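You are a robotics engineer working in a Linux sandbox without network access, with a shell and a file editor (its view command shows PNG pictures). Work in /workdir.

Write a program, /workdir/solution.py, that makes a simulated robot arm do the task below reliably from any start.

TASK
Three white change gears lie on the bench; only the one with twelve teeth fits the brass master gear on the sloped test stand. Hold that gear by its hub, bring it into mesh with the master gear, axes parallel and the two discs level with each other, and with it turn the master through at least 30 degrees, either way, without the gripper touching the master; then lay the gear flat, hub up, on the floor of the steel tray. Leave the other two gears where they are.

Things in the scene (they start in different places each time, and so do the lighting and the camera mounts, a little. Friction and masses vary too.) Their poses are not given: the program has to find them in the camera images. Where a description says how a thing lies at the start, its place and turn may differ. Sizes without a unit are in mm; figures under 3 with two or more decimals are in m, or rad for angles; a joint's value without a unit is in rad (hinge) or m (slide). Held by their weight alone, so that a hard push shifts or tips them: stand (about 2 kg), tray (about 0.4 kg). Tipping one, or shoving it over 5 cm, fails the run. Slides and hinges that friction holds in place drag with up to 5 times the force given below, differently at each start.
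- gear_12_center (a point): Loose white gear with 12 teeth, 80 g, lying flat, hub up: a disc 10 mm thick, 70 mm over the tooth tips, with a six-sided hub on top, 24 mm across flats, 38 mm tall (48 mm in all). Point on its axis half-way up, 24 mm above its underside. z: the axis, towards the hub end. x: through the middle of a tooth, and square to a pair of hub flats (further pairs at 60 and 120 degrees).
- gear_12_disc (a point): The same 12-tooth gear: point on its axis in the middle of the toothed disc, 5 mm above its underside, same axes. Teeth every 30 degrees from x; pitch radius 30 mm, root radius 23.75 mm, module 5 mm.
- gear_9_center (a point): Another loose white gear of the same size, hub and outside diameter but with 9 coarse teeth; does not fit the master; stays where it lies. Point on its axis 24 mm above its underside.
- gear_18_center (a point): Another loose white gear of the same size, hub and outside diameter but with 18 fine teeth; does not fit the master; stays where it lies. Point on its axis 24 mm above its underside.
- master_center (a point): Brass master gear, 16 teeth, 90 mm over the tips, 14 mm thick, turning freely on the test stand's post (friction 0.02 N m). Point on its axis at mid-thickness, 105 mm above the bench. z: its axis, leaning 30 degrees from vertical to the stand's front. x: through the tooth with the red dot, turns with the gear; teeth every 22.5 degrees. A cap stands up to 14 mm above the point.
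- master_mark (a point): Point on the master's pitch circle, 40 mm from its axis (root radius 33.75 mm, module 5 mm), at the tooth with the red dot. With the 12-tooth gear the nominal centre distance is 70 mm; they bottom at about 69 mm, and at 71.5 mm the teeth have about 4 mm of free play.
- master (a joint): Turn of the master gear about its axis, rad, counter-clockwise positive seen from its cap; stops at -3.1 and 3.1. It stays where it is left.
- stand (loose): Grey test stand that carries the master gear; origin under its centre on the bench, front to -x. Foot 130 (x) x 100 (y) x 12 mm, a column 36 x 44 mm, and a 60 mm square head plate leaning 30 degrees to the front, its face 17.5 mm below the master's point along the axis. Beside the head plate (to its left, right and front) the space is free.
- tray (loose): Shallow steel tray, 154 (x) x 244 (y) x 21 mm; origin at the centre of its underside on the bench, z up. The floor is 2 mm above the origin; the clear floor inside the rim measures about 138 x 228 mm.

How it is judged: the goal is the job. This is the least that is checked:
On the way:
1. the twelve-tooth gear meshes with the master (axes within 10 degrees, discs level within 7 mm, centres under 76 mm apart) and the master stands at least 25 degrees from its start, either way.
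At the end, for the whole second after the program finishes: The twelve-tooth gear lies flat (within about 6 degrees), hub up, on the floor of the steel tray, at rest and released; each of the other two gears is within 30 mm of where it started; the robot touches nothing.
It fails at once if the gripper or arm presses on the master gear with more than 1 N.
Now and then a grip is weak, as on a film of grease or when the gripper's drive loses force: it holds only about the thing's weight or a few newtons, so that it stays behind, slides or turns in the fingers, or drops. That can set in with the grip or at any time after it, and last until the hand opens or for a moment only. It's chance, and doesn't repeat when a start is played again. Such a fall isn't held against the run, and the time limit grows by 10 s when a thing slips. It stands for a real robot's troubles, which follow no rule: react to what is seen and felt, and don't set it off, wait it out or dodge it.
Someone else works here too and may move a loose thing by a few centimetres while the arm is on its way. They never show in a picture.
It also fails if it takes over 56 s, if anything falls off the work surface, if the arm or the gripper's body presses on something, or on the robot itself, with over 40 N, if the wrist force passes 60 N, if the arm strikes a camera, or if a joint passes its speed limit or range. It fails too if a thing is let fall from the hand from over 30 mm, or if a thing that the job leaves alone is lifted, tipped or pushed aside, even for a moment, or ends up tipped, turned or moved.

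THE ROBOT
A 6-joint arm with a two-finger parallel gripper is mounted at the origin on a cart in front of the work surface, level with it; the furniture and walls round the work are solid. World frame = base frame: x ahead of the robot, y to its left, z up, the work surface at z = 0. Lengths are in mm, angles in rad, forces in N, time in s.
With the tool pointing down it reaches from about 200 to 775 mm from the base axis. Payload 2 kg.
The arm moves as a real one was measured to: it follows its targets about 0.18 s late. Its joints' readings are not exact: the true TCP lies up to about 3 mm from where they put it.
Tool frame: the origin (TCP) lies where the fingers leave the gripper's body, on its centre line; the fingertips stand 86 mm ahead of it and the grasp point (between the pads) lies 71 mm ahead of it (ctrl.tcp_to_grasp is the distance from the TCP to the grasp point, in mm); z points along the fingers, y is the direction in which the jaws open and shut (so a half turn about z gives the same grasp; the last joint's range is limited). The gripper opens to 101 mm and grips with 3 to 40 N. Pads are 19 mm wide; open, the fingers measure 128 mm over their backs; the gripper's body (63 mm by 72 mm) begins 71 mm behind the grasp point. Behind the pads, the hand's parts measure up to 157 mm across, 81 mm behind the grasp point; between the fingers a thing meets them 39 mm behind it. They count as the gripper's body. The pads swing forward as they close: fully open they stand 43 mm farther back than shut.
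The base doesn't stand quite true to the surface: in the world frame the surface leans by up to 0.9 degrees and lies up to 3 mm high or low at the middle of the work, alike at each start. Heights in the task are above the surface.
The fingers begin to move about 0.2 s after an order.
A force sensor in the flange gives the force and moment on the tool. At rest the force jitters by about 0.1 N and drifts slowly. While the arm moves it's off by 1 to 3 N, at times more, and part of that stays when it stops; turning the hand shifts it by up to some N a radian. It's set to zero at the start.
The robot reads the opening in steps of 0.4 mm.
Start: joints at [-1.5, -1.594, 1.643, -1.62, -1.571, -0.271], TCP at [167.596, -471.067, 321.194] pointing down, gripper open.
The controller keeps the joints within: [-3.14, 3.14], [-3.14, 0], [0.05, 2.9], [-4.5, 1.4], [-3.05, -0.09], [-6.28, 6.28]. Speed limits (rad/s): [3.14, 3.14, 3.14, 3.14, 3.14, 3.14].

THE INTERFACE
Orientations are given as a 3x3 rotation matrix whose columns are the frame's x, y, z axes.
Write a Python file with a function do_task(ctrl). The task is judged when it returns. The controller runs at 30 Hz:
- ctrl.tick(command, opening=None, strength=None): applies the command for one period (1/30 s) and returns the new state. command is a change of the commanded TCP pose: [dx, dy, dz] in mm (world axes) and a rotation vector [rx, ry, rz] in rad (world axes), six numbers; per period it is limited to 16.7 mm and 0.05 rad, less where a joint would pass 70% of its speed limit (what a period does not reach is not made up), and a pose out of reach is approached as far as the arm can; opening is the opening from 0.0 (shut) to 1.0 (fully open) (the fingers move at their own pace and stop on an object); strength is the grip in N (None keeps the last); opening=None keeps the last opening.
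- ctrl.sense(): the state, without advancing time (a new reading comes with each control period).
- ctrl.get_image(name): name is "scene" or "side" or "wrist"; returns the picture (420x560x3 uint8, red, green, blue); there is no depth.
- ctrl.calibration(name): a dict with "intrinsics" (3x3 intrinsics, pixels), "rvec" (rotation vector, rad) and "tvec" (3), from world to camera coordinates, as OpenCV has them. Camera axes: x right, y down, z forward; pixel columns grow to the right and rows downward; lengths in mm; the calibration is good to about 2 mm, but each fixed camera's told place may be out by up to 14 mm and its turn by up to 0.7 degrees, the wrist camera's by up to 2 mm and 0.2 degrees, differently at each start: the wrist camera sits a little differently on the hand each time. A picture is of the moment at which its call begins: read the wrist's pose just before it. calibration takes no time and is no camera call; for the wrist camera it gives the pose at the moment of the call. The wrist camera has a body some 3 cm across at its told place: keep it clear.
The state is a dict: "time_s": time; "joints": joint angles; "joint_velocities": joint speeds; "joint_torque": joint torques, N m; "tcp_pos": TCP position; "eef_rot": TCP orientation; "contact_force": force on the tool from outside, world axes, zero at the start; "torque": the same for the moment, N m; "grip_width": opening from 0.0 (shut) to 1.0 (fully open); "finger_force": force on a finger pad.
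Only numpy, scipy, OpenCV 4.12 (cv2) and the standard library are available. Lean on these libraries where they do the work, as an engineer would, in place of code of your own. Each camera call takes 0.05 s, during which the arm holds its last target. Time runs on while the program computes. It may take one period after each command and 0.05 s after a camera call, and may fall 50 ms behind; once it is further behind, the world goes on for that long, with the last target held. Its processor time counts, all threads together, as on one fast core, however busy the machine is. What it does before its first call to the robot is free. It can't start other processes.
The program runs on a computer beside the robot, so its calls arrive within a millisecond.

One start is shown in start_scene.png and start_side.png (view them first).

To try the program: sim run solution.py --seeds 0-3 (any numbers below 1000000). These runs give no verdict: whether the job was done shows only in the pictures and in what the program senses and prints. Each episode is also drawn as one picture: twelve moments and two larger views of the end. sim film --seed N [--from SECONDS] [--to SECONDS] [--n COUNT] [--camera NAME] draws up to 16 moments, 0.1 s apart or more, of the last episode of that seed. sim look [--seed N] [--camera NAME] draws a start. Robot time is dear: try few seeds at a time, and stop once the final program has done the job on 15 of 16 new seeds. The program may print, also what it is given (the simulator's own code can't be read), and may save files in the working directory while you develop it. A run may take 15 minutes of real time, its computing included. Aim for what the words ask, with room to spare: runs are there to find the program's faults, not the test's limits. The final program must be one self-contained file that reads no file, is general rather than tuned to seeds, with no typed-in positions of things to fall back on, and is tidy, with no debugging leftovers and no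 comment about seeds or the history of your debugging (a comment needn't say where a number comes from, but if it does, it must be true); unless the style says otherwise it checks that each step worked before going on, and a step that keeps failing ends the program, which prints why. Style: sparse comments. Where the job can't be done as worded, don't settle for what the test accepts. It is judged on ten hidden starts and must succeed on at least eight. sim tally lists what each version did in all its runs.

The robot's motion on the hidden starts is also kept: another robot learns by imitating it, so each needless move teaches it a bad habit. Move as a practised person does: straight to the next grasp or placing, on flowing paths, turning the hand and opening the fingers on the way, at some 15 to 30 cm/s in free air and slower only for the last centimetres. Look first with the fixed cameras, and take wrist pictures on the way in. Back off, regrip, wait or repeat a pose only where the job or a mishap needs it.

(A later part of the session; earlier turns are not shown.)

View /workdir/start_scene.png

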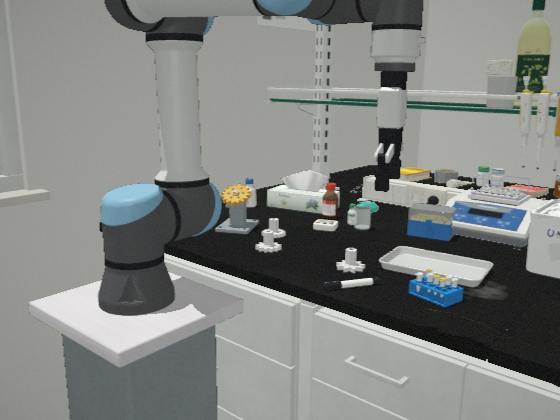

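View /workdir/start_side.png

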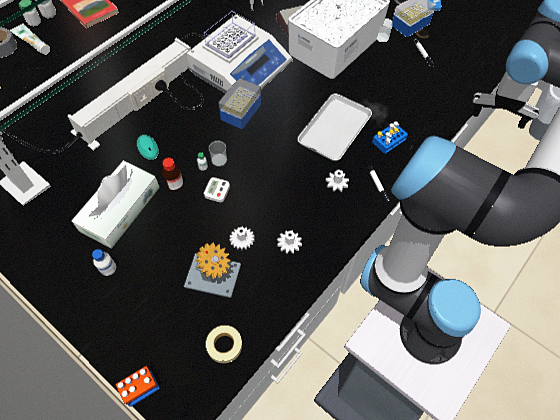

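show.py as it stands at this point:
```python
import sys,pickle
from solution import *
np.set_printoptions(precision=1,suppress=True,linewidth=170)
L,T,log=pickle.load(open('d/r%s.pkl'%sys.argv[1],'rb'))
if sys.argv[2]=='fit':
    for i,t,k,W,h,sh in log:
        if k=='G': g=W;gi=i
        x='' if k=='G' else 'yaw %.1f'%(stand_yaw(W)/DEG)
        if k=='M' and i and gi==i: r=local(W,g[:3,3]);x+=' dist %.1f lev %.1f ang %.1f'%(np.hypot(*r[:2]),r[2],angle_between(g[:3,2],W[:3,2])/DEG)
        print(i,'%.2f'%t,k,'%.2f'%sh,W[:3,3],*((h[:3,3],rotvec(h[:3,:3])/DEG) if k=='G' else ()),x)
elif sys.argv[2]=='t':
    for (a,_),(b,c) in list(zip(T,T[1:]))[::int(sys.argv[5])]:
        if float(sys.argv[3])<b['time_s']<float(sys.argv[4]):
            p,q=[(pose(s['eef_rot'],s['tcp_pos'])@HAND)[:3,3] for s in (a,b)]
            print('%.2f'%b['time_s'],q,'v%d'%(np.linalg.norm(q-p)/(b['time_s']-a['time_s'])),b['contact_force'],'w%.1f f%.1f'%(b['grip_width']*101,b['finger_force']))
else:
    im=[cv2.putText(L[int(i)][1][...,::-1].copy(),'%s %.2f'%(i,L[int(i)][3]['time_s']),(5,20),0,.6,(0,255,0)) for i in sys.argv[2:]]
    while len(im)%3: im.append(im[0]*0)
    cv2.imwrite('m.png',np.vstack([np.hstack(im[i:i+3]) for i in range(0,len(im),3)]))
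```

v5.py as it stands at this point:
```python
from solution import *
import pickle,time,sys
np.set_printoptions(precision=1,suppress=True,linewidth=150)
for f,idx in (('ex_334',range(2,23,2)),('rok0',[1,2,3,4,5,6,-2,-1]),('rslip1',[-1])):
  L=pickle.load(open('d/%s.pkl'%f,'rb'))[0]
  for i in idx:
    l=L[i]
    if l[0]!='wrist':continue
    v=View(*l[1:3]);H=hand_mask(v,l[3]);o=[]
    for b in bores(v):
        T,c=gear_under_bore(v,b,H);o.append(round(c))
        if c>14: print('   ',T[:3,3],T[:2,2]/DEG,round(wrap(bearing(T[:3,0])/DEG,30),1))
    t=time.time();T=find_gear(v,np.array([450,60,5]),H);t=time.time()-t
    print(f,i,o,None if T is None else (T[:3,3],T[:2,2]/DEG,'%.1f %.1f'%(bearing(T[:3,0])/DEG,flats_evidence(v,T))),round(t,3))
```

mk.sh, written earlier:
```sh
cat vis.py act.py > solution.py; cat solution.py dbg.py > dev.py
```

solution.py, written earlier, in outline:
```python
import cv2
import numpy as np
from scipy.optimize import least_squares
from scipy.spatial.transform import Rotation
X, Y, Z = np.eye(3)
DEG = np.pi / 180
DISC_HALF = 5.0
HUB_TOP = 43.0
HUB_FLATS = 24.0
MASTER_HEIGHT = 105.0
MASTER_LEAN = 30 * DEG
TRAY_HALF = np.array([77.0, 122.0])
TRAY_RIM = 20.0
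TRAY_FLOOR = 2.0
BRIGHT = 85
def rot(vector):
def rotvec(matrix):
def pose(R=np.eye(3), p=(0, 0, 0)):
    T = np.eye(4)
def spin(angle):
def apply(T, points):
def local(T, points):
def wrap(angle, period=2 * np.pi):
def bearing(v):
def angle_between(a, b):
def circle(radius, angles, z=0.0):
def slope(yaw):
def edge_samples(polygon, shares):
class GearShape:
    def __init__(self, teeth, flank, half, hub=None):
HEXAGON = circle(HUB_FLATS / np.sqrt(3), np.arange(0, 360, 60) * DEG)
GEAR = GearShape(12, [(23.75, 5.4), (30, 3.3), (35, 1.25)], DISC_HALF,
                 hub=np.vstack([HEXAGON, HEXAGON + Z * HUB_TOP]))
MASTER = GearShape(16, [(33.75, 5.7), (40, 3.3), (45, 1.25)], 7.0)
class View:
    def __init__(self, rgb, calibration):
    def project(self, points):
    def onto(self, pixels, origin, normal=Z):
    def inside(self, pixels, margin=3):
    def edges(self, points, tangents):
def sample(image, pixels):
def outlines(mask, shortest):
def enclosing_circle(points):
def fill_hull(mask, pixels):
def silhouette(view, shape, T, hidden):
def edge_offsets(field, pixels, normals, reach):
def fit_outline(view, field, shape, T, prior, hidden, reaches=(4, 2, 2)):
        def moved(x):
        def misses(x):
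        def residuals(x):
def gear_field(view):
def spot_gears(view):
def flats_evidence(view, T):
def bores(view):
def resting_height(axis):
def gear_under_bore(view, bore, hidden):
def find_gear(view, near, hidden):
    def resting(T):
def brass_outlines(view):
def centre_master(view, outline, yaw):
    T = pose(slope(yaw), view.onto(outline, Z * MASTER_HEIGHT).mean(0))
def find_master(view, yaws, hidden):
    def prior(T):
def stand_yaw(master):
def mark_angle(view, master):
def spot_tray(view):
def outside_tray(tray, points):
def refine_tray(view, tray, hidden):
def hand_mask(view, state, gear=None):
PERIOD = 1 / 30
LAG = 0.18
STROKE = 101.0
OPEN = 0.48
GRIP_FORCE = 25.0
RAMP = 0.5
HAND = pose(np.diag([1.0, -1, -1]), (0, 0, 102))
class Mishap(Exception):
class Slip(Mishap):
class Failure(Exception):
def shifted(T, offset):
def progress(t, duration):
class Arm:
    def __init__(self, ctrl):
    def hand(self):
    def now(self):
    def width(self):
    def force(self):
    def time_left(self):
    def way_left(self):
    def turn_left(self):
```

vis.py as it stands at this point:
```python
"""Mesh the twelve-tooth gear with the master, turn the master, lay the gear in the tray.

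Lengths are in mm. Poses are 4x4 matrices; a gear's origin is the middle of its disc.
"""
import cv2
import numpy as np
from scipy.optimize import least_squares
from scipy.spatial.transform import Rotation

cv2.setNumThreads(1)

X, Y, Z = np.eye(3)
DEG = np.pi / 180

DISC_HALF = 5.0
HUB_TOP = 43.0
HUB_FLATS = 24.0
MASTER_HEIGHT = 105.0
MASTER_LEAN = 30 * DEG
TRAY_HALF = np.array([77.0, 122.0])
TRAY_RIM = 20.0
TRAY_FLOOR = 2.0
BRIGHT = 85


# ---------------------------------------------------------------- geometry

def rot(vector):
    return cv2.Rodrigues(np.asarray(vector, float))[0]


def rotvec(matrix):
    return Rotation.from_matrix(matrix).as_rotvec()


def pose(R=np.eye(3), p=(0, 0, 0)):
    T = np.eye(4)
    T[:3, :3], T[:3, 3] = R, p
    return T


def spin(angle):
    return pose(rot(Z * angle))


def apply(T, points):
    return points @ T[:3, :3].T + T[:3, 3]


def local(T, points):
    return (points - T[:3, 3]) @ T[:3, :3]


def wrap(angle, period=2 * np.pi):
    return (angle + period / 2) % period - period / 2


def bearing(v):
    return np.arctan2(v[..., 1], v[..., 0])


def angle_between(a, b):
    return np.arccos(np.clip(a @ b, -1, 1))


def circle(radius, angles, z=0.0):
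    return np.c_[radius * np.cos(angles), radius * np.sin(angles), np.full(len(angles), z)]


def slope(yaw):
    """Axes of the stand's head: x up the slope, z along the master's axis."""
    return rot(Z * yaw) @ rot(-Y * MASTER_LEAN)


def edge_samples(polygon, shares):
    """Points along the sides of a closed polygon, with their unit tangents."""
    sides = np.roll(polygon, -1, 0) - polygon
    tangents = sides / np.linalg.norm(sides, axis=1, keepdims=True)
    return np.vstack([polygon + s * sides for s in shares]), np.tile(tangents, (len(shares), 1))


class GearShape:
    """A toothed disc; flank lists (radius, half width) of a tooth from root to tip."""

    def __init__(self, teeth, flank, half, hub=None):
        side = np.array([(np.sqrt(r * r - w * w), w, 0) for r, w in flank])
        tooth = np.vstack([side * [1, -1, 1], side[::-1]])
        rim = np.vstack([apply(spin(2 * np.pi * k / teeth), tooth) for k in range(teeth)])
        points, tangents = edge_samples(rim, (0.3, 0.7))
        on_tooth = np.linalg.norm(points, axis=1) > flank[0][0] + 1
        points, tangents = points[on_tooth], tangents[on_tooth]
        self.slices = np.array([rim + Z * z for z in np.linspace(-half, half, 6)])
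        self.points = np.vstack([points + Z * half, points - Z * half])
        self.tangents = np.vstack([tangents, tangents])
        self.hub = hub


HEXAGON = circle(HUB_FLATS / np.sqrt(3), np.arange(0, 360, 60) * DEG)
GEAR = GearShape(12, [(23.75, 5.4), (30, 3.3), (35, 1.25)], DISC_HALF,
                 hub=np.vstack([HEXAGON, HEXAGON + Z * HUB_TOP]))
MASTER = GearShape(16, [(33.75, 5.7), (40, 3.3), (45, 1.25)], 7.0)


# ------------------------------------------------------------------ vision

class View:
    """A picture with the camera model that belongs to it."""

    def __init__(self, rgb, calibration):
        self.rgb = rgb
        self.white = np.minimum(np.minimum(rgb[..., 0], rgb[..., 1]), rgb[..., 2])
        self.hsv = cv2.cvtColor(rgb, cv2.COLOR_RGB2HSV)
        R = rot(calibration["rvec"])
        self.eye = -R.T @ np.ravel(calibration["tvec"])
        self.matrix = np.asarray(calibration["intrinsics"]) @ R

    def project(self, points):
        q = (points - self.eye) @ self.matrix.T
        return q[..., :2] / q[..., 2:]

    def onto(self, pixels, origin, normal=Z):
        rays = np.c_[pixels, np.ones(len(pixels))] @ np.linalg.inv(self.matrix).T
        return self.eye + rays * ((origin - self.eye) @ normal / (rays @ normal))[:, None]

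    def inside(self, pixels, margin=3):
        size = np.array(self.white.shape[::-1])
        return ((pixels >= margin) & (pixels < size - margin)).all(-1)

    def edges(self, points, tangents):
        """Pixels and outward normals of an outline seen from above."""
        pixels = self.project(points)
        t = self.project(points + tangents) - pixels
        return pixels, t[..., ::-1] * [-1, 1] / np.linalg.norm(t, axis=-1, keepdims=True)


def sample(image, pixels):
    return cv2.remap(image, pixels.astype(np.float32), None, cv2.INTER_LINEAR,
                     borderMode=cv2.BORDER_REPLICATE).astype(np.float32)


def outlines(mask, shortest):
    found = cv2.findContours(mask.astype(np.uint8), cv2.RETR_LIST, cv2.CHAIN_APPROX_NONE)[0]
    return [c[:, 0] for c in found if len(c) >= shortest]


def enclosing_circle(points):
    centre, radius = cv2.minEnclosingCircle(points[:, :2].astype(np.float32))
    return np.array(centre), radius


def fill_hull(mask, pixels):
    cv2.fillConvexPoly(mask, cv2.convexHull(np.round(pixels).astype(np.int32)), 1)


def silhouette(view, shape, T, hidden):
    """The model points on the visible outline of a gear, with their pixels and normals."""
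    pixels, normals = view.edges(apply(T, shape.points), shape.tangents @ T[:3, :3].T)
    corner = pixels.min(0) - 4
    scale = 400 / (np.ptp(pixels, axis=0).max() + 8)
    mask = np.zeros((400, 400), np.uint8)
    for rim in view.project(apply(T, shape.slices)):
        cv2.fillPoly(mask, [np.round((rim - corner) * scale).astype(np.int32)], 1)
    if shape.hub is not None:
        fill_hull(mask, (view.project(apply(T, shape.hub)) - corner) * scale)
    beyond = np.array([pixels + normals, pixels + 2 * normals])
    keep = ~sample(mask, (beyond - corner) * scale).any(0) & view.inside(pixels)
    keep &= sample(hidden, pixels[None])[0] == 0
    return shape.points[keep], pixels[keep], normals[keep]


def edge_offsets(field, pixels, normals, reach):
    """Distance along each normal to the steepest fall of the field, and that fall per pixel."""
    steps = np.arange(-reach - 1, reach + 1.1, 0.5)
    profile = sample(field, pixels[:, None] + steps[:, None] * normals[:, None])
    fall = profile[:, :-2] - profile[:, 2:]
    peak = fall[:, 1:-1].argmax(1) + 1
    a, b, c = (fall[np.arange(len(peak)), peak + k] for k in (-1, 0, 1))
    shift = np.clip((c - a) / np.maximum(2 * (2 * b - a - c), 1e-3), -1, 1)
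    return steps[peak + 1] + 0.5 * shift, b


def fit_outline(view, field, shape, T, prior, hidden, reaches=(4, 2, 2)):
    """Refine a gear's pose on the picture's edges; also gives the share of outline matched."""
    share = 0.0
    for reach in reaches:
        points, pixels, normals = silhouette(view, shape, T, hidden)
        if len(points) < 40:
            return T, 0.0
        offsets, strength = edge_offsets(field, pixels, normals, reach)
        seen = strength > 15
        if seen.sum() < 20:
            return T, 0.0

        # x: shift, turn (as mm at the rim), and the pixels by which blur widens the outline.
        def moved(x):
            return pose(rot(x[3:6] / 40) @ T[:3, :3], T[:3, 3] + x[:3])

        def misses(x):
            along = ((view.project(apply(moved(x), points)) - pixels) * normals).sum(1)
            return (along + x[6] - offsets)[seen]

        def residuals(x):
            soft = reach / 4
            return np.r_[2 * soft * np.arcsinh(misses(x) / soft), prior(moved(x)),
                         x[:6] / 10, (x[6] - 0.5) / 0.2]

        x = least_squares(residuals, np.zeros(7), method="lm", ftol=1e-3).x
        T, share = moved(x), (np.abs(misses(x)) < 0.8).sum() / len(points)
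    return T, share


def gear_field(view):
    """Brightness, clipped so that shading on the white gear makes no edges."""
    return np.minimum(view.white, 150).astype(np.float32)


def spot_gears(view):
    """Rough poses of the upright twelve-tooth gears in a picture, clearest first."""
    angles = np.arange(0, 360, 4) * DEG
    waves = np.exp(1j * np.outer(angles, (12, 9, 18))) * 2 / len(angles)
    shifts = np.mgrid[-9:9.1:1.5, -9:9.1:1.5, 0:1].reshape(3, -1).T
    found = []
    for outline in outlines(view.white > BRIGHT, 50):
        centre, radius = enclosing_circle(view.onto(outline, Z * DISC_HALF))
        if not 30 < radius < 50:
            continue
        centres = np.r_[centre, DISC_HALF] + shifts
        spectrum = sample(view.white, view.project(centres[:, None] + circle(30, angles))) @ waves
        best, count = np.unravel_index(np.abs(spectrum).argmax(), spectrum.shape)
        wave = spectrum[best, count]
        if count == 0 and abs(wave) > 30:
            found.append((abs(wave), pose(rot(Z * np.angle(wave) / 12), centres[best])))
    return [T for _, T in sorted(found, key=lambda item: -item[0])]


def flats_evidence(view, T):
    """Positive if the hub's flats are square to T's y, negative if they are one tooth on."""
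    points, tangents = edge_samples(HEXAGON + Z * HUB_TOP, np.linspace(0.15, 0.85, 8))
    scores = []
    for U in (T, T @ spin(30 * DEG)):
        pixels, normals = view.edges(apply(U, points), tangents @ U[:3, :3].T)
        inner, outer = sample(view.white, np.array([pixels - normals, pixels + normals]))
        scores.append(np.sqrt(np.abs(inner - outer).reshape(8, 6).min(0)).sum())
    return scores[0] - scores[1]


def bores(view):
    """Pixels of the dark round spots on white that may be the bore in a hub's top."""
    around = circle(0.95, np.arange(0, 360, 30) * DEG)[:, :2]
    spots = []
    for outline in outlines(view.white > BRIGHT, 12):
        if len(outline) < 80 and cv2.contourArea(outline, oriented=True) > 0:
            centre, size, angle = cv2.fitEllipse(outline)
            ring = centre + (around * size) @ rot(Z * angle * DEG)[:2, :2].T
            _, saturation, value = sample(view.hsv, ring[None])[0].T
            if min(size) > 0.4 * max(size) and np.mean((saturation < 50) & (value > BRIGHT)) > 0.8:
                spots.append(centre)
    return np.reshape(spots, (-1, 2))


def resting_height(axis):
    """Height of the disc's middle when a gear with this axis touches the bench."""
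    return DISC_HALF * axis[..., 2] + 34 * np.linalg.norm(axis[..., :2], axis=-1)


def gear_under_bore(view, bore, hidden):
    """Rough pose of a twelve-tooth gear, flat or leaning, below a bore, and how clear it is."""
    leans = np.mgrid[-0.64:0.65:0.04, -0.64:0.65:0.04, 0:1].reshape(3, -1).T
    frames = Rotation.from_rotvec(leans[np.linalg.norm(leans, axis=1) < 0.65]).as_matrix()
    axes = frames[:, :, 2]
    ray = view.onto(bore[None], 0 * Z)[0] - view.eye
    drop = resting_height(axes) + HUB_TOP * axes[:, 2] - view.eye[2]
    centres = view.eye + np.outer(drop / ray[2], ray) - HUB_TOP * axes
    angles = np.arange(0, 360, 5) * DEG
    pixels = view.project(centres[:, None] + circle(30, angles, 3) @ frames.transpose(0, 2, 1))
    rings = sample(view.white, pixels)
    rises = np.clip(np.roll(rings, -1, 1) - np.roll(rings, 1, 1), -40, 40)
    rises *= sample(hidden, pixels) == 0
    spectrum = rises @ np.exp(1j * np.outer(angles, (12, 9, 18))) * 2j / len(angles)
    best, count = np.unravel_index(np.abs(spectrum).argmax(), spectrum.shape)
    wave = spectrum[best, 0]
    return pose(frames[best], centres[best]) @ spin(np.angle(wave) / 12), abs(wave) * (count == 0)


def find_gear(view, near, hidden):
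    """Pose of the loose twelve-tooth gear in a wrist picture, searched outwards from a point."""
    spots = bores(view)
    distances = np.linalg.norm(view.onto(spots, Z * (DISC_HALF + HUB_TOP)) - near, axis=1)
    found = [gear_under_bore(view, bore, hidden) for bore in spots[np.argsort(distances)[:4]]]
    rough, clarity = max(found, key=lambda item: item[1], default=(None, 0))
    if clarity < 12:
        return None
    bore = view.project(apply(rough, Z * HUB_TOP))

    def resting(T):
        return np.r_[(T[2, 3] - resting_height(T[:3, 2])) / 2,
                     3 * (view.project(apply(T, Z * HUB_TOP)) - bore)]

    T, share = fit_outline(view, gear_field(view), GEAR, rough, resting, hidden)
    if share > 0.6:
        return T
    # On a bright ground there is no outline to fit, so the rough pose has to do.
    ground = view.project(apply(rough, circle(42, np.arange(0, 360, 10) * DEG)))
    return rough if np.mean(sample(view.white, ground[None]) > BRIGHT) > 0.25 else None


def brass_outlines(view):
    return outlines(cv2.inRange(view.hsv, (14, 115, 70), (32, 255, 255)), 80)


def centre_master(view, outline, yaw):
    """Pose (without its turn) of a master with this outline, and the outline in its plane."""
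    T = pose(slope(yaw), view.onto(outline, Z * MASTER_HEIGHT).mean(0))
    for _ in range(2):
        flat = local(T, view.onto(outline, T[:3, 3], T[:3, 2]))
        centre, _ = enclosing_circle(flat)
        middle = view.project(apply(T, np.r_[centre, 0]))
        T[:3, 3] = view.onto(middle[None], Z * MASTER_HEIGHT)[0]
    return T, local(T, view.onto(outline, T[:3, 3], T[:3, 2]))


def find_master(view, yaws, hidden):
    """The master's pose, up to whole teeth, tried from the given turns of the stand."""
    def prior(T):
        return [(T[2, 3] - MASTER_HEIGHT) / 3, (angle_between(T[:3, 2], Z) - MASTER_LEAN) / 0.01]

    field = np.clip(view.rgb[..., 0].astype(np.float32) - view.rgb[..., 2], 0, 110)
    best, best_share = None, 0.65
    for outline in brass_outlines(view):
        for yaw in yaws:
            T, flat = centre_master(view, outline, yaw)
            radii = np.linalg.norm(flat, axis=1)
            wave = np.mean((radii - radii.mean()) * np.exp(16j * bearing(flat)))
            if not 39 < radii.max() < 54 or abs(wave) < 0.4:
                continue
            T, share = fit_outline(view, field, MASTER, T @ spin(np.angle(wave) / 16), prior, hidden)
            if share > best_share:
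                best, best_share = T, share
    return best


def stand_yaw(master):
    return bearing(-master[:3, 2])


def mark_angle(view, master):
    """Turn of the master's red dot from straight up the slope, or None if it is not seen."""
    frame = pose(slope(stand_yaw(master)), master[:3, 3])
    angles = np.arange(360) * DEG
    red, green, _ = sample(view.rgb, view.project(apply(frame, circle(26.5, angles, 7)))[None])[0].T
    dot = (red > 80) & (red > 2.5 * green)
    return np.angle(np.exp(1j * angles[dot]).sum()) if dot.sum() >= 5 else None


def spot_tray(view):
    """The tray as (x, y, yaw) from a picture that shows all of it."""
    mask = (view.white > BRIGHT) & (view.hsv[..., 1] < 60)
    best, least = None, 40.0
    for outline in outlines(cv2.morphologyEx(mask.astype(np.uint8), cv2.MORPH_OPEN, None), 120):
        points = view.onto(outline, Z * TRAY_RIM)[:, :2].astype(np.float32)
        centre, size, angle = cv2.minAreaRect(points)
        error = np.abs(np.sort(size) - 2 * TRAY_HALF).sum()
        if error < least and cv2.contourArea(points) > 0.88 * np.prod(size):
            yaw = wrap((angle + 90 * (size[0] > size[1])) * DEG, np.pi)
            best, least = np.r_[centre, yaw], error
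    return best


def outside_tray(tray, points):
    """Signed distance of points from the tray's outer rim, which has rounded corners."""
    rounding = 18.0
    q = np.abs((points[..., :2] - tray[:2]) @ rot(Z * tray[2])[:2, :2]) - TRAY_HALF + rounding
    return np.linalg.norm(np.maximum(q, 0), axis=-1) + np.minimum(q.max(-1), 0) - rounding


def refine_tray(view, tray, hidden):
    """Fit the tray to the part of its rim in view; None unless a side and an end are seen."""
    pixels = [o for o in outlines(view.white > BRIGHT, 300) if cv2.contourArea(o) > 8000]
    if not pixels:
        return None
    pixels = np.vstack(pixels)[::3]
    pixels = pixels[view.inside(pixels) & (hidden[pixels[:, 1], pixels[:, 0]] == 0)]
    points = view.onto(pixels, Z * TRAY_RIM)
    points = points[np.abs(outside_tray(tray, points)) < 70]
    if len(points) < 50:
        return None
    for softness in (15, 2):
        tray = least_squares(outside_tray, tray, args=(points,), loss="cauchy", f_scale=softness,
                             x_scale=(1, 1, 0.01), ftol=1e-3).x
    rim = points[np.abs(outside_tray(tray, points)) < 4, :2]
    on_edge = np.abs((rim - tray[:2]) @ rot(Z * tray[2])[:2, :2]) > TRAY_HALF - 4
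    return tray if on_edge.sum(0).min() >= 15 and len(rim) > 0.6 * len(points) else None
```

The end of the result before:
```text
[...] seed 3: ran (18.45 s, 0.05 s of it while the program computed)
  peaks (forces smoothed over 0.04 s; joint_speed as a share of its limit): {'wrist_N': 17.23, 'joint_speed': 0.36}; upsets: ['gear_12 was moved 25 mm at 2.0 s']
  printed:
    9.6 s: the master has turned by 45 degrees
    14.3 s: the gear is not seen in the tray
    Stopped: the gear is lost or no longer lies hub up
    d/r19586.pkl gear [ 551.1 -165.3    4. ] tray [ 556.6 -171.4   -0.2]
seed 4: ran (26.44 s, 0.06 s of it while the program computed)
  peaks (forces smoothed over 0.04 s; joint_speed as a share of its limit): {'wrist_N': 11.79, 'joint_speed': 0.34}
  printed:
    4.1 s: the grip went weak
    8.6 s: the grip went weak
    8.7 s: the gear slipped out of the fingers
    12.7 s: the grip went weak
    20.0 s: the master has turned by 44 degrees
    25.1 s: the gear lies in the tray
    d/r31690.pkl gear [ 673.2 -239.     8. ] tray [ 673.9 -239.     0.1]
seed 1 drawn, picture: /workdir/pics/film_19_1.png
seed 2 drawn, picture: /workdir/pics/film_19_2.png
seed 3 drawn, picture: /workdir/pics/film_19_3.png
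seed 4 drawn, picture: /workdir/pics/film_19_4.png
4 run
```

```bash
cd /workdir; python3 show.py 31690 fit | grep -v ' M 0.00'; python3 show.py 31690 t 3.7 15 4; python3 show.py 19586 -7 -6 -5 -4 -3 -2; cp m.png m1.png; python3 show.py 43408 -3 -2 -1; python3 -c "
import cv2,numpy as np;cv2.imwrite('m.png',np.vstack([cv2.imread('m1.png'),cv2.imread('m.png')]))"
```

View /workdir/m.png

```text
0 0.00 M 0.70 [592.8 307.4 100.5] yaw -30.0
0 0.00 M 0.86 [591.6 308.  103.1] yaw 33.3
0 0.00 M 0.98 [591.6 307.9 102.8] yaw 41.9
0 0.00 M 0.38 [1466.1  264.   104.8] yaw 53.5
0 0.00 M 0.39 [1466.3  265.7  104.8] yaw 61.3
0 0.00 M 0.41 [1462.6  265.6  104.8] yaw 82.3
1 1.34 G 0.95 [493.1 -56.    3.8] [   1.8  285.4 -163.4] [ 1.4  0.2 27.8] 
2 1.66 G 0.94 [493.7 -54.6   2.4] [  43.1  201.5 -147.4] [ 0.9  0.  16.4] 
3 1.98 G 0.90 [493.7 -53.6   2.1] [  59.8  114.8 -131.4] [1.1 0.4 1.3] 
4 2.29 G 0.97 [493.7 -53.5   3.2] [  38.1   38.4 -112.8] [  0.4   1.  -16.9] 
5 2.91 G 0.91 [493.3 -53.3   0.8] [ -0.3   0.6 -74.2] [ -0.8  -0.6 -29.9] 
6 5.26 G 0.98 [493.5 -52.9   1.8] [0.1 0.3 1.7] [0.  0.5 0.2] 
7 6.54 G 0.98 [493.  -52.8  29.3] [-0.3  0.3 -0.9] [ 0.1 -0.1  0.2] 
8 6.92 G 0.98 [501.9 -38.4 115. ] [-0.4  0.3 -1.1] [ 0.1 -0.1  0.1] 
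9 7.24 G 0.98 [532.9  20.2 140.2] [-0.4  0.3 -1.1] [ 0.  -0.5  0.2] 
10 7.56 G 0.93 [571.7  93.1 142.2] [-0.2  0.3 -0.6] [0.  0.  0.2] 
11 7.88 G 0.98 [610.6 166.4 142.2] [-0.2  0.3 -0.7] [ 0.1 -0.1  0.1] 
11 7.88 M 0.95 [600.4 306.9 103. ] yaw 40.2 dist 125.1 lev 75.5 ang 6.2
12 8.09 G 0.98 [632.4 206.3 142.2] [-0.3  0.3 -0.9] [ 0.1 -0.2  0.1] 
12 8.09 M 0.92 [600.3 306.6 103.6] yaw 40.4 dist 98.5 lev 53.6 ang 1.7
13 9.64 M 0.92 [600.3 306.5 103.6] yaw 40.7
13 9.64 G 0.95 [655.1 183.7   4.2] [-88.4  24.1 -82.4] [ -0.7  31.5 -65.3] 
14 9.69 M 0.92 [600.3 306.6 103.5] yaw 40.8
14 9.69 G 0.93 [655.  183.8   4.3] [-88.3  24.2 -82.3] [ -0.8  31.5 -65.4] 
15 9.74 M 0.91 [600.3 306.5 103.6] yaw 40.7
15 9.74 G 0.95 [655.1 183.8   4.3] [-88.3  24.2 -82.3] [ -0.8  31.5 -65.4] 
16 10.06 M 0.92 [600.2 306.6 103.4] yaw 40.7
16 10.06 G 0.96 [655.1 183.8   4.2] [-84.   24.4 -84.4] [ -1.1  29.7 -66.8] 
17 10.38 M 0.88 [600.  306.5 103.1] yaw 40.6
17 10.38 G 0.86 [655.  183.4   3.3] [-57.2  23.4 -95.6] [ -0.4  20.8 -74.2] 
18 10.69 M 0.94 [599.5 306.4 101.5] yaw 40.7
18 10.69 G 0.88 [654.5 183.2   3.1] [ -20.3   11.9 -101.9] [  0.3   8.  -84.2] 
19 11.31 G 0.96 [654.5 183.3   3.4] [  0.    0.3 -71.5] [  0.1  -0.3 -90.2] 
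20 14.59 G 1.00 [654.3 183.3   3.6] [0.  0.3 0.8] [  0.1  -0.  -89.8] 
21 15.88 G 1.00 [653.9 183.3  31.8] [ 0.   0.3 -0. ] [-0.   0.   0.1] 
22 16.19 G 0.98 [654.5 185.2 103.1] [-0.   0.3 -0.3] [0.  0.1 0.2] 
22 16.19 M 0.16 [598.7 298.9 108.7] yaw 38.6 dist 126.5 lev 8.8 ang 28.2
23 16.51 G 0.96 [652.  196.9 138.8] [-0.1  0.3 -0.2] [ 0.1 -0.2  0.1] 
23 16.51 M 0.92 [599.7 306.4 101.7] yaw 40.7 dist 117.5 lev 48.0 ang 19.2
24 16.82 G 0.98 [649.3 212.7 141.4] [-0.1  0.3 -0.2] [0.1 0.1 0.2] 
24 16.82 M 0.92 [600.1 306.4 103.3] yaw 40.6 dist 103.2 lev 44.8 ang 7.2
25 17.48 G 0.98 [654.6 234.8 119.6] [-0.   0.3 -0.1] [0.1 0.2 0.1] 
25 17.48 M 0.92 [600.3 306.5 103.9] yaw 40.6 dist 89.9 lev 16.3 ang 0.1
26 18.19 G 0.86 [650.5 251.8 105.3] [-0.   0.3 -0.1] [0.1 0.1 0.2] 
26 18.19 M 0.91 [600.3 306.5 103.8] yaw 40.6 dist 74.2 lev -0.0 ang 0.1
27 18.64 G 0.84 [648.7 254.4 105.6] [ 0.1  0.1 -0. ] [-0.1  0.   0.3] 
27 18.64 M 0.94 [600.2 306.4 103.9] yaw 40.6 dist 71.2 lev 0.0 ang 0.2
28 19.09 G 0.95 [648.8 253.7 105.8] [-0.1  0.2  0.1] [-0.1  0.1  0.2] 
28 19.09 M 0.94 [599.9 306.4 103.9] yaw 40.5 dist 71.9 lev 0.2 ang 0.2
29 19.54 G 0.95 [649.  253.6 105.3] [-0.4  0.2 -0.4] [-0.1  0.4  0.2] 
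29 19.54 M 0.95 [599.5 306.3 103.9] yaw 40.2 dist 72.3 lev -0.6 ang 0.3
30 19.99 G 0.91 [647.3 253.7 106. ] [-0.1  0.3  0.2] [-0.1  0.5  0.1] 
30 19.99 M 0.93 [599.6 306.5 103.1] yaw 40.4 dist 71.2 lev 1.4 ang 0.2
31 21.34 G 0.54 [663.3  73.3 109. ] [ 0.   0.3 -0. ] [-0.2  0.3  0.3] 
32 21.66 G 0.97 [663.4  -3.2 104.5] [-0.   0.3  0. ] [-0.   0.3  0.1] 
33 21.98 G 0.89 [663.5 -82.7  99.8] [-0.2  0.3 -0.1] [-0.   0.3  0.2] 
34 22.29 G 0.00 [ 663.6 -161.9   95.3] [-0.2  0.3 -0.1] [-0.   0.3  0.2] 
35 22.38 G 0.00 [ 663.6 -182.1   94. ] [-0.2  0.3 -0.1] [-0.   0.3  0.2] 
36 25.09 G 0.19 [ 672.8 -238.     6.4] [ -0.9   0.1 -62.4] [ -2.    3.6 -59.6] 
3.76 [493.3 -53.2   1.1] v4 [ 4.6 -0.  -0. ] w37.2 f0.0
3.89 [493.5 -53.3   1.1] v7 [ 4.4 -0.5  5.4] w23.4 f23.5
4.03 [493.5 -53.3   1.1] v0 [ 3.4 -0.2  4.5] w23.4 f23.3
4.16 [493.3 -53.2   1. ] v4 [ 4.2 -0.7 -0.7] w23.8 f4.3
4.29 [493.3 -53.2   2.2] v6 [ 4.7 -0.9 -0.7] w23.8 f4.0
4.42 [493.4 -53.3   2.3] v2 [ 4.7 -0.4  0.6] w23.8 f4.1
4.56 [493.5 -53.3   1.5] v7 [ 4.4 -0.1  0.1] w23.8 f4.2
4.69 [493.5 -53.3   0.6] v5 [ 4.7 -0.2  0.2] w23.8 f4.1
4.83 [493.5 -53.3   0.2] v1 [ 4.5 -0.4  0.6] w23.8 f4.1
4.96 [493.5 -53.3   0.1] v0 [4.4 0.  0.7] w23.8 f4.1
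5.09 [493.5 -53.3   0.1] v0 [ 4.2 -0.3 -0.3] w23.8 f4.0
5.22 [493.5 -53.3   0.1] v0 [ 4.8 -0.5  0.4] w39.7 f0.0
5.41 [493.4 -53.3   0.2] v1 [ 4.6 -0.6  0.1] w48.6 f0.0
5.54 [493.4 -53.2   0.8] v7 [ 4.6 -0.8 -0.2] w48.6 f0.0
5.67 [493.5 -53.    1.5] v3 [ 4.5 -0.8  0.1] w48.6 f0.0
5.81 [493.5 -53.    1.8] v1 [ 4.7 -0.5 -0.3] w37.2 f0.0
5.94 [493.6 -53.    2. ] v8 [ 4.2 -0.   3.9] w23.4 f23.3
6.08 [493.6 -53.    2. ] v0 [ 4.5 -0.8  1.8] w23.4 f23.0
6.21 [493.4 -52.9   2.1] v5 [ 4.6 -0.4 -1.5] w23.4 f22.7
6.34 [493.2 -52.9   5.6] v47 [ 4.2 -1.  -1.8] w23.4 f22.7
6.47 [493.2 -52.9  18.9] v134 [ 4.1 -1.3 -2.6] w23.4 f22.7
6.66 [494.1 -53.1  53.5] v185 [ 4.2 -1.  -1.1] w23.4 f22.6
6.79 [495.7 -50.2  84.6] v274 [ 3.7 -1.  -2.2] w23.4 f22.6
6.92 [502.4 -38.5 116.1] v241 [ 5.1 -0.6  0.5] w23.4 f22.6
7.11 [516.5 -11.1 137. ] v211 [ 3.9 -1.6 -1. ] w23.4 f22.6
7.24 [533.3  20.1 141.3] v283 [ 4.3 -0.5 -0.4] w23.4 f22.6
7.42 [554.   59.8 142.7] v237 [ 4.6 -0.3 -0.4] w23.4 f22.6
7.56 [571.9  93.  142.8] v293 [5.  0.5 0.2] w23.4 f22.6
7.74 [593.  133.3 142.9] v239 [ 4.9 -0.7  0.1] w23.4 f22.6
7.88 [610.7 166.3 143. ] v284 [6.5 0.9 0. ] w23.4 f22.6
8.06 [629.4 201.6 143.1] v184 [ 5.5  0.9 -0.2] w23.4 f22.6
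8.24 [642.6 218.2 144.2] v68 [5.4 1.3 0.1] w23.4 f22.6
8.38 [646.6 221.9 143.7] v33 [4.9 1.1 0. ] w23.4 f22.6
8.51 [649.3 225.4 138.8] v62 [4.5 1.2 0.2] w23.4 f22.6
8.64 [652.4 230.6 129.3] v93 [5.3 0.3 0.3] w23.8 f6.3
8.78 [654.8 234.9 120.9] v49 [5.2 1.3 0.9] w7.4 f0.0
8.91 [655.9 236.1 118.4] v12 [5.  1.1 1.4] w0.0 f0.0
9.04 [656.8 235.6 117.9] v10 [4.3 0.8 1.3] w11.4 f0.0
9.18 [658.6 233.6 118.1] v26 [4.6 1.3 1.4] w28.4 f0.0
9.31 [661.1 230.6 118.6] v29 [4.5 0.8 1.3] w45.4 f0.0
9.44 [663.  228.3 119. ] v17 [5.1 1.1 1.1] w48.6 f0.0
9.57 [663.7 227.4 119.2] v5 [4.9 0.7 1.4] w48.6 f0.0
9.86 [663.9 227.  119.1] v2 [5.1 0.7 1.1] w48.6 f0.0
9.99 [663.7 226.2 118.8] v12 [4.6 1.2 1.3] w48.6 f0.0
10.18 [663.1 221.9 117.3] v27 [4.7 1.2 1.4] w48.6 f0.0
10.31 [662.  215.9 114.7] v60 [5.4 1.3 0.6] w48.6 f0.0
10.49 [660.  205.7 111.2] v49 [5.1 1.6 0.7] w48.6 f0.0
10.62 [657.9 198.1 108.5] v67 [5.4 1.8 0.4] w48.6 f0.0
10.81 [655.7 189.1 105.1] v38 [5.8 2.4 0.1] w48.6 f0.0
10.94 [654.9 185.5 102.9] v29 [6.  3.5 0.3] w48.6 f0.0
11.07 [654.7 184.   97.7] v54 [5.7 3.4 0.9] w48.6 f0.0
11.21 [654.7 183.5  86.6] v99 [5.3 2.8 0.6] w48.6 f0.0
11.39 [654.6 183.3  64.3] v127 [ 5.   3.3 -1. ] w48.6 f0.0
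11.53 [654.8 183.3  46.9] v147 [ 5.6  2.9 -1. ] w48.6 f0.0
11.66 [654.6 183.3  28.3] v130 [ 6.1  3.7 -0.3] w48.6 f0.0
11.79 [654.5 183.3  14.3] v87 [5.8 2.8 0. ] w48.6 f0.0
11.93 [654.4 183.3   6.8] v37 [5.3 2.7 0.7] w48.6 f0.0
12.06 [654.4 183.3   4.2] v10 [ 5.4  2.9 -0.2] w48.6 f0.0
12.19 [654.5 183.3   3.6] v2 [ 5.6  3.1 -0.2] w33.0 f0.0
12.32 [654.6 183.3   3.7] v2 [5.7 2.8 3.1] w23.4 f24.2
12.46 [654.6 183.3   3.7] v0 [5.7 2.8 2.7] w23.4 f24.2
12.59 [654.4 183.3   3.9] v7 [ 5.8  3.1 -0.9] w23.8 f14.1
12.72 [654.2 183.3   9.1] v62 [ 5.6  3.3 -1. ] w23.8 f9.4
12.86 [654.6 183.3  15.5] v30 [ 5.4  3.2 -0.8] w23.8 f9.4
12.99 [654.6 183.3  17. ] v3 [ 5.7  3.1 -0.7] w23.8 f9.4
13.12 [654.6 183.3  16.3] v8 [ 5.8  2.9 -0.9] w23.8 f9.4
13.26 [654.6 183.3  14.6] v15 [ 5.6  3.4 -0.7] w23.8 f9.4
13.39 [654.5 183.3  12.3] v16 [ 5.6  3.4 -0.6] w23.8 f9.4
13.53 [654.5 183.3  10. ] v17 [ 5.4  2.8 -0.5] w23.8 f9.4
13.66 [654.5 183.3   7.6] v17 [ 5.4  3.  -0.2] w23.8 f9.4
13.79 [654.5 183.3   5.3] v15 [ 5.6  2.7 -0.9] w23.8 f9.4
13.93 [654.5 183.3   3.7] v8 [5.3 3.  1.3] w23.8 f9.7
14.06 [654.6 183.3   3. ] v3 [4.7 2.9 1.1] w23.8 f9.6
14.19 [654.6 183.3   2.8] v0 [5.4 3.  1.3] w23.8 f9.4
14.32 [654.6 183.3   2.7] v0 [5.2 2.7 0.7] w23.8 f9.4
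14.46 [654.6 183.3   2.7] v0 [5.6 2.8 0.5] w27.0 f0.0
14.59 [654.6 183.3   2.8] v0 [5.5 2.9 0.2] w43.6 f0.0
14.78 [654.6 183.3   2.8] v1 [5.8 2.6 0.5] w48.6 f0.0
14.91 [654.4 183.3   3.2] v3 [ 5.7  2.7 -0.3] w48.6 f0.0
```

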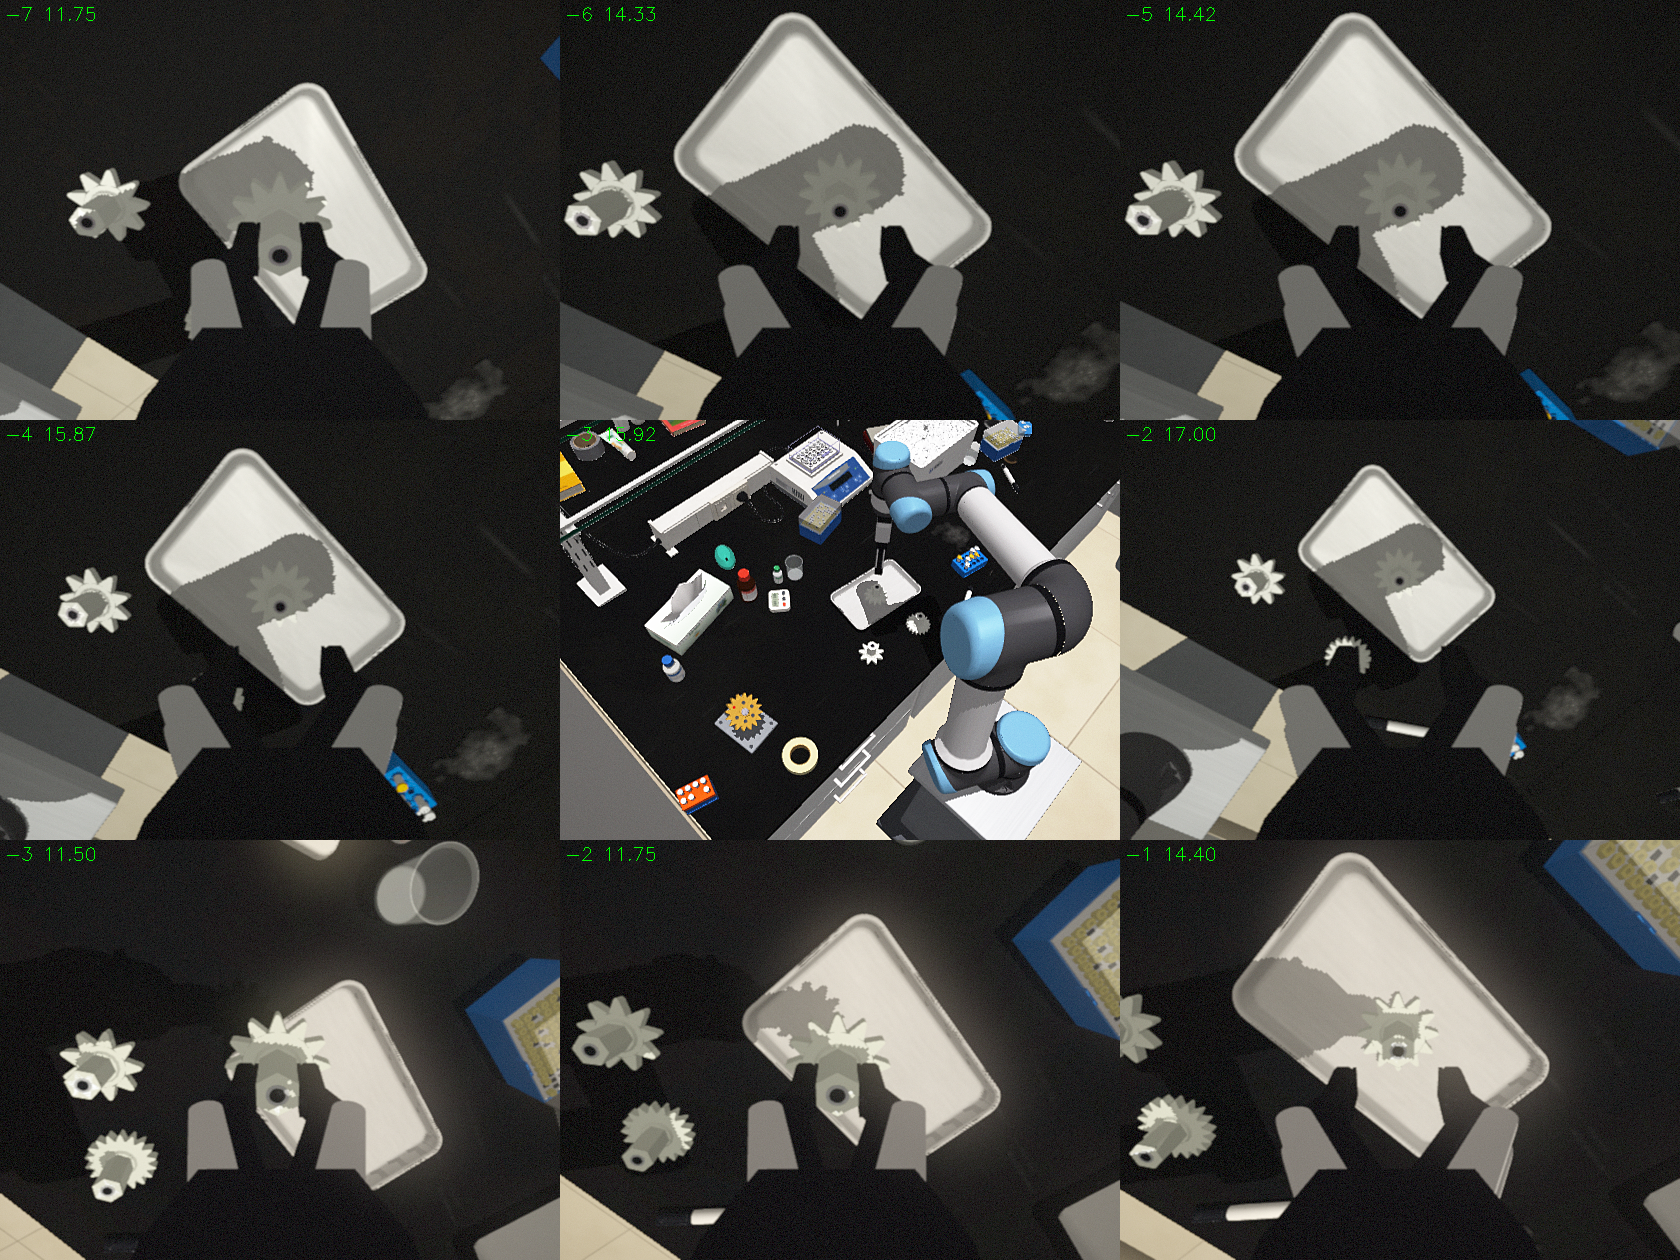

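```bash
cd /workdir; python3 - <<'E'
s=open('vis.py').read()
s=s.replace('''    for outline in outlines(view.white > BRIGHT, 12):''','''    green = np.ascontiguousarray(view.rgb[..., 1])
    filled = cv2.morphologyEx(green, cv2.MORPH_CLOSE, np.ones((21, 21), np.uint8))
    for outline in outlines(green > 0.68 * np.minimum(filled, 170), 12):''')
s=s.replace("(saturation < 50) & (value > BRIGHT)","(saturation < 65) & (value > 70)")
s=s.replace('''    rings = sample(view.white, pixels)
    rises = np.clip(np.roll(rings, -1, 1) - np.roll(rings, 1, 1), -40, 40)
''','''    rings = sample(field, pixels)
    rises = np.clip(np.roll(rings, -1, 1) - np.roll(rings, 1, 1), -40, 40)
''').replace("def gear_under_bore(view, bore, hidden)","def gear_under_bore(view, field, bore, hidden)")
s=s.replace('''    found = [gear_under_bore(view, bore, hidden) for bore in spots[np.argsort(distances)[:4]]]
''','''    field = tint_field(view)
    found = [gear_under_bore(view, field, bore, hidden) for bore in spots[np.argsort(distances)[:4]]]
''')
s=s.replace('''def spot_gears''','''def tint_field(view):
    """Brightness plus the greenish tint that tells the gears from the steel of the tray."""
    tint = cv2.transform(view.rgb.astype(np.float32), np.array([[-2.0, 5.0, -3.0]]))
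    return cv2.GaussianBlur(tint, (0, 0), 1.0) + 0.5 * view.white.astype(np.float32)


def spot_gears''')
s=s.replace('''    pixels = [o for o in outlines(view.white > BRIGHT, 300) if''','''    bright = view.white > 50 + cv2.blur(view.white, (41, 41)) // 4
    pixels = [o for o in outlines(bright, 300) if''')
open('vis.py','w').write(s)
E
sh mk.sh; cat > v5.py <<'E'
from solution import *
import pickle,time,sys
np.set_printoptions(precision=1,suppress=True,linewidth=150)
for f,idx in (('ex_334',range(2,23,2)),('rok0',[1,2,5,-1]),('rslip1',[-1]),('r19586',[1,2,3,4,5,-7,-6,-4,-2]),('r43408',[1,2,3,4,5,-3,-2,-1]),('r40445',[1,2,3,4,5,6,-2,-1]),('r31690',[1,6,13,20,-2,-1])):
  L=pickle.load(open('d/%s.pkl'%f,'rb'))[0];tr=spot_tray(View(*L[0][1:3]))
  for i in idx:
    l=L[i]
    if l[0]!='wrist':continue
    v=View(*l[1:3]);H=hand_mask(v,l[3]);o=[round(gear_under_bore(v,tint_field(v),b,H)[1]) for b in bores(v)]
    t=time.time();T=find_gear(v,l[3]['tcp_pos'],H);t=time.time()-t
    print(f,i,o,None if T is None else (T[:3,3],T[:2,2]/DEG,'%.1f %.1f'%(bearing(T[:3,0])/DEG,flats_evidence(v,T))),round(t,3),refine_tray(v,tr,H) if i<0 else '')
E
python3 v5.py
```

```text
ex_334 2 [0, 0, 0] None 0.048 
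ex_334 4 [9, 41, 0] (array([457.9,  64.4,   5.4]), array([-0.3, -1. ]), '8.8 24.5') 0.091 
ex_334 6 [0, 48, 0, 0, 0, 0, 0, 0, 0, 10] (array([457.6,  64.7,   5.5]), array([ 0.2, -1.2]), '8.8 4.5') 0.098 
ex_334 8 [0, 0, 48, 0, 0, 0, 0, 14, 11, 0, 0] (array([457.1,  64.8,   4. ]), array([ 0.1, -1.2]), '8.8 11.8') 0.092 
ex_334 10 [47, 0] (array([457.3,  64.4,   4.1]), array([-0.1, -1. ]), '8.8 9.7') 0.103 
ex_334 12 [0, 0] None 0.055 
ex_334 14 [0, 0, 0, 0, 0, 0, 49, 0, 0, 12, 0, 13, 0, 11] (array([457.2,  64.4,   3.9]), array([-0.6, -1.3]), '8.8 11.4') 0.105 
ex_334 16 [0, 35, 0, 0, 10] (array([456.4,  65.2,   3.7]), array([-0.2, -0.4]), '9.1 6.6') 0.111 
ex_334 18 [0, 0, 0, 0] None 0.1 
ex_334 22 [41, 0, 0, 0, 0, 0, 0] None 0.12 
rok0 1 [0, 0, 0, 0, 0, 0, 0, 0] None 0.07 
rok0 2 [0, 0, 42, 0] (array([457.9,  64.3,   5.2]), array([-0.1, -1.2]), '8.8 29.6') 0.088 
rok0 5 [0, 0, 9, 10, 47, 0, 0, 0] (array([457.4,  64.5,   4.9]), array([ 0.7, -1.3]), '8.8 2.7') 0.111 
rok0 -1 [20] (array([ 635.7, -328.1,    6.4]), array([2.3, 0. ]), '6.0 -12.4') 0.083 [ 637.8 -329.6   -0.2]
rslip1 -1 [0, 9, 28, 0] (array([457.5,  64.7,   4.8]), array([ 0.3, -1. ]), '9.1 13.3') 0.113 None
r19586 1 [0, 6, 0, 0] None 0.07 
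r19586 2 [43, 0, 0] (array([394.1, 168.1,   5.3]), array([ 0., -1.]), '-5.3 -28.7') 0.085 
r19586 3 [0, 0, 40, 0] (array([393.7, 168.4,   5.3]), array([ 0.1, -1. ]), '-5.3 -1.7') 0.092 
r19586 4 [0, 46] (array([393.1, 168.5,   5.2]), array([ 0.4, -1.5]), '-5.1 -6.3') 0.093 
r19586 5 [0, 46, 0] (array([392.9, 168.3,   4.8]), array([ 0.2, -0.5]), '-5.1 -4.7') 0.106 
r19586 -7 [0, 3, 0] None 0.115 [ 551.2 -165.2   -0.2]
r19586 -6 [0, 0, 0, 15, 19, 0] None 0.053 [ 552.  -166.4   -0.2]
r19586 -4 [0, 0, 0, 0, 0, 0, 17, 0, 0, 0, 0] (array([ 552. , -163.3,    6.4]), array([ 0. , -2.3]), '5.0 -5.5') 0.055 [ 552.7 -166.    -0.2]
r19586 -2 [0, 3, 0, 0, 0, 16, 0] (array([ 551.7, -165.4,    5. ]), array([0., 0.]), '5.6 -6.2') 0.068 [ 552.9 -165.    -0.2]
r43408 1 [0, 12, 0, 12, 0, 12, 0, 0] (array([ 405.1, -169.6,   17.2]), array([-20.1,  -6.7]), '-5.2 -0.4') 0.063 
r43408 2 [3, 0, 0, 0, 0, 0, 41, 0, 0, 0, 0, 0, 0, 0, 0, 0, 0, 0, 0, 0, 0, 0, 0] None 0.058 
r43408 3 [0, 0, 0, 0, 13, 0, 0, 0, 0, 0, 47, 0, 0, 12, 0, 0, 0, 0] None 0.072 
r43408 4 [0, 0, 0, 0, 0, 14, 49, 0, 0, 17, 0, 17, 0] (array([452. ,  77.1,   4.4]), array([ 0.5, -1.2]), '-13.3 -0.5') 0.084 
r43408 5 [0, 49, 0, 21, 0, 0, 19, 18, 0, 0] (array([452.2,  77.1,   3.9]), array([ 0.1, -0.7]), '-13.2 9.8') 0.097 
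r43408 -3 [0, 0, 0, 0, 0, 0] None 0.071 [ 642.4 -212.     0.1]
r43408 -2 [0, 0, 12, 0] None 0.071 [ 643.7 -214.3    0.1]
r43408 -1 [0, 32] (array([ 644.4, -214.2,    5. ]), array([0., 0.]), '-11.9 18.4') 0.059 [ 644.8 -215.4    0.1]
r40445 1 [0, 13, 45, 12, 0] (array([454.2, -13.8,   3.8]), array([-0.3, -1.1]), '1.5 -24.1') 0.071 
r40445 2 [0, 0, 0, 40, 37, 0] (array([454.1, -12.7,   3.4]), array([ 0.2, -1.3]), '1.8 -14.1') 0.087 
r40445 3 [0, 0, 0, 0, 46, 49] (array([470.6, -21.9,   4.5]), array([-0. , -1.5]), '1.8 -10.1') 0.097 
r40445 4 [0, 0, 0, 0, 50] (array([470.7, -22.2,   3.7]), array([ 0.6, -1.1]), '1.7 -5.9') 0.086 
r40445 5 [0, 0, 50, 0, 0] (array([470.5, -22.8,   3.1]), array([ 0.2, -0.6]), '1.5 -7.0') 0.089 
r40445 6 [12, 0, 25] (array([470.6, -22.9,   3.5]), array([ 0.4, -0.5]), '1.4 -31.8') 0.108 
r40445 -2 [16, 5] None 0.119 [ 604.3 -185.7   -0.1]
r40445 -1 [0, 9, 0, 0, 2, 0, 0, 24] (array([ 605.1, -186. ,    5. ]), array([0., 0.]), '12.9 -18.8') 0.091 [ 605.2 -186.5   -0.1]
r31690 1 [44, 0] (array([493.1, -56. ,   3.8]), array([-0.6, -1.2]), '-10.9 -16.9') 0.082 
r31690 6 [16, 0, 22, 0, 0] (array([493.4, -53. ,   1.8]), array([ 0.5, -0.3]), '-10.4 -23.8') 0.075 
r31690 13 [0, 0, 0, 27, 0, 0, 0, 0, 0] (array([655.1, 183.8,   4.4]), array([-0.4,  0.3]), '5.8 -17.5') 0.077 
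r31690 20 [0, 23] (array([654.3, 183.3,   3.5]), array([-0.1, -0.1]), '5.9 -28.0') 0.069 
r31690 -2 [0, 12, 0, 0] None 0.065 [ 673.1 -237.     0.1]
r31690 -1 [0, 17, 0, 0, 18, 0, 0, 17, 22, 20, 22, 13, 23, 23, 25, 20, 25, 0, 19, 23] (array([ 678.5, -231.9,    8.8]), array([-4.6, -4.6]), '3.3 -0.6') 0.051 [ 674.  -238.8    0.1]
```

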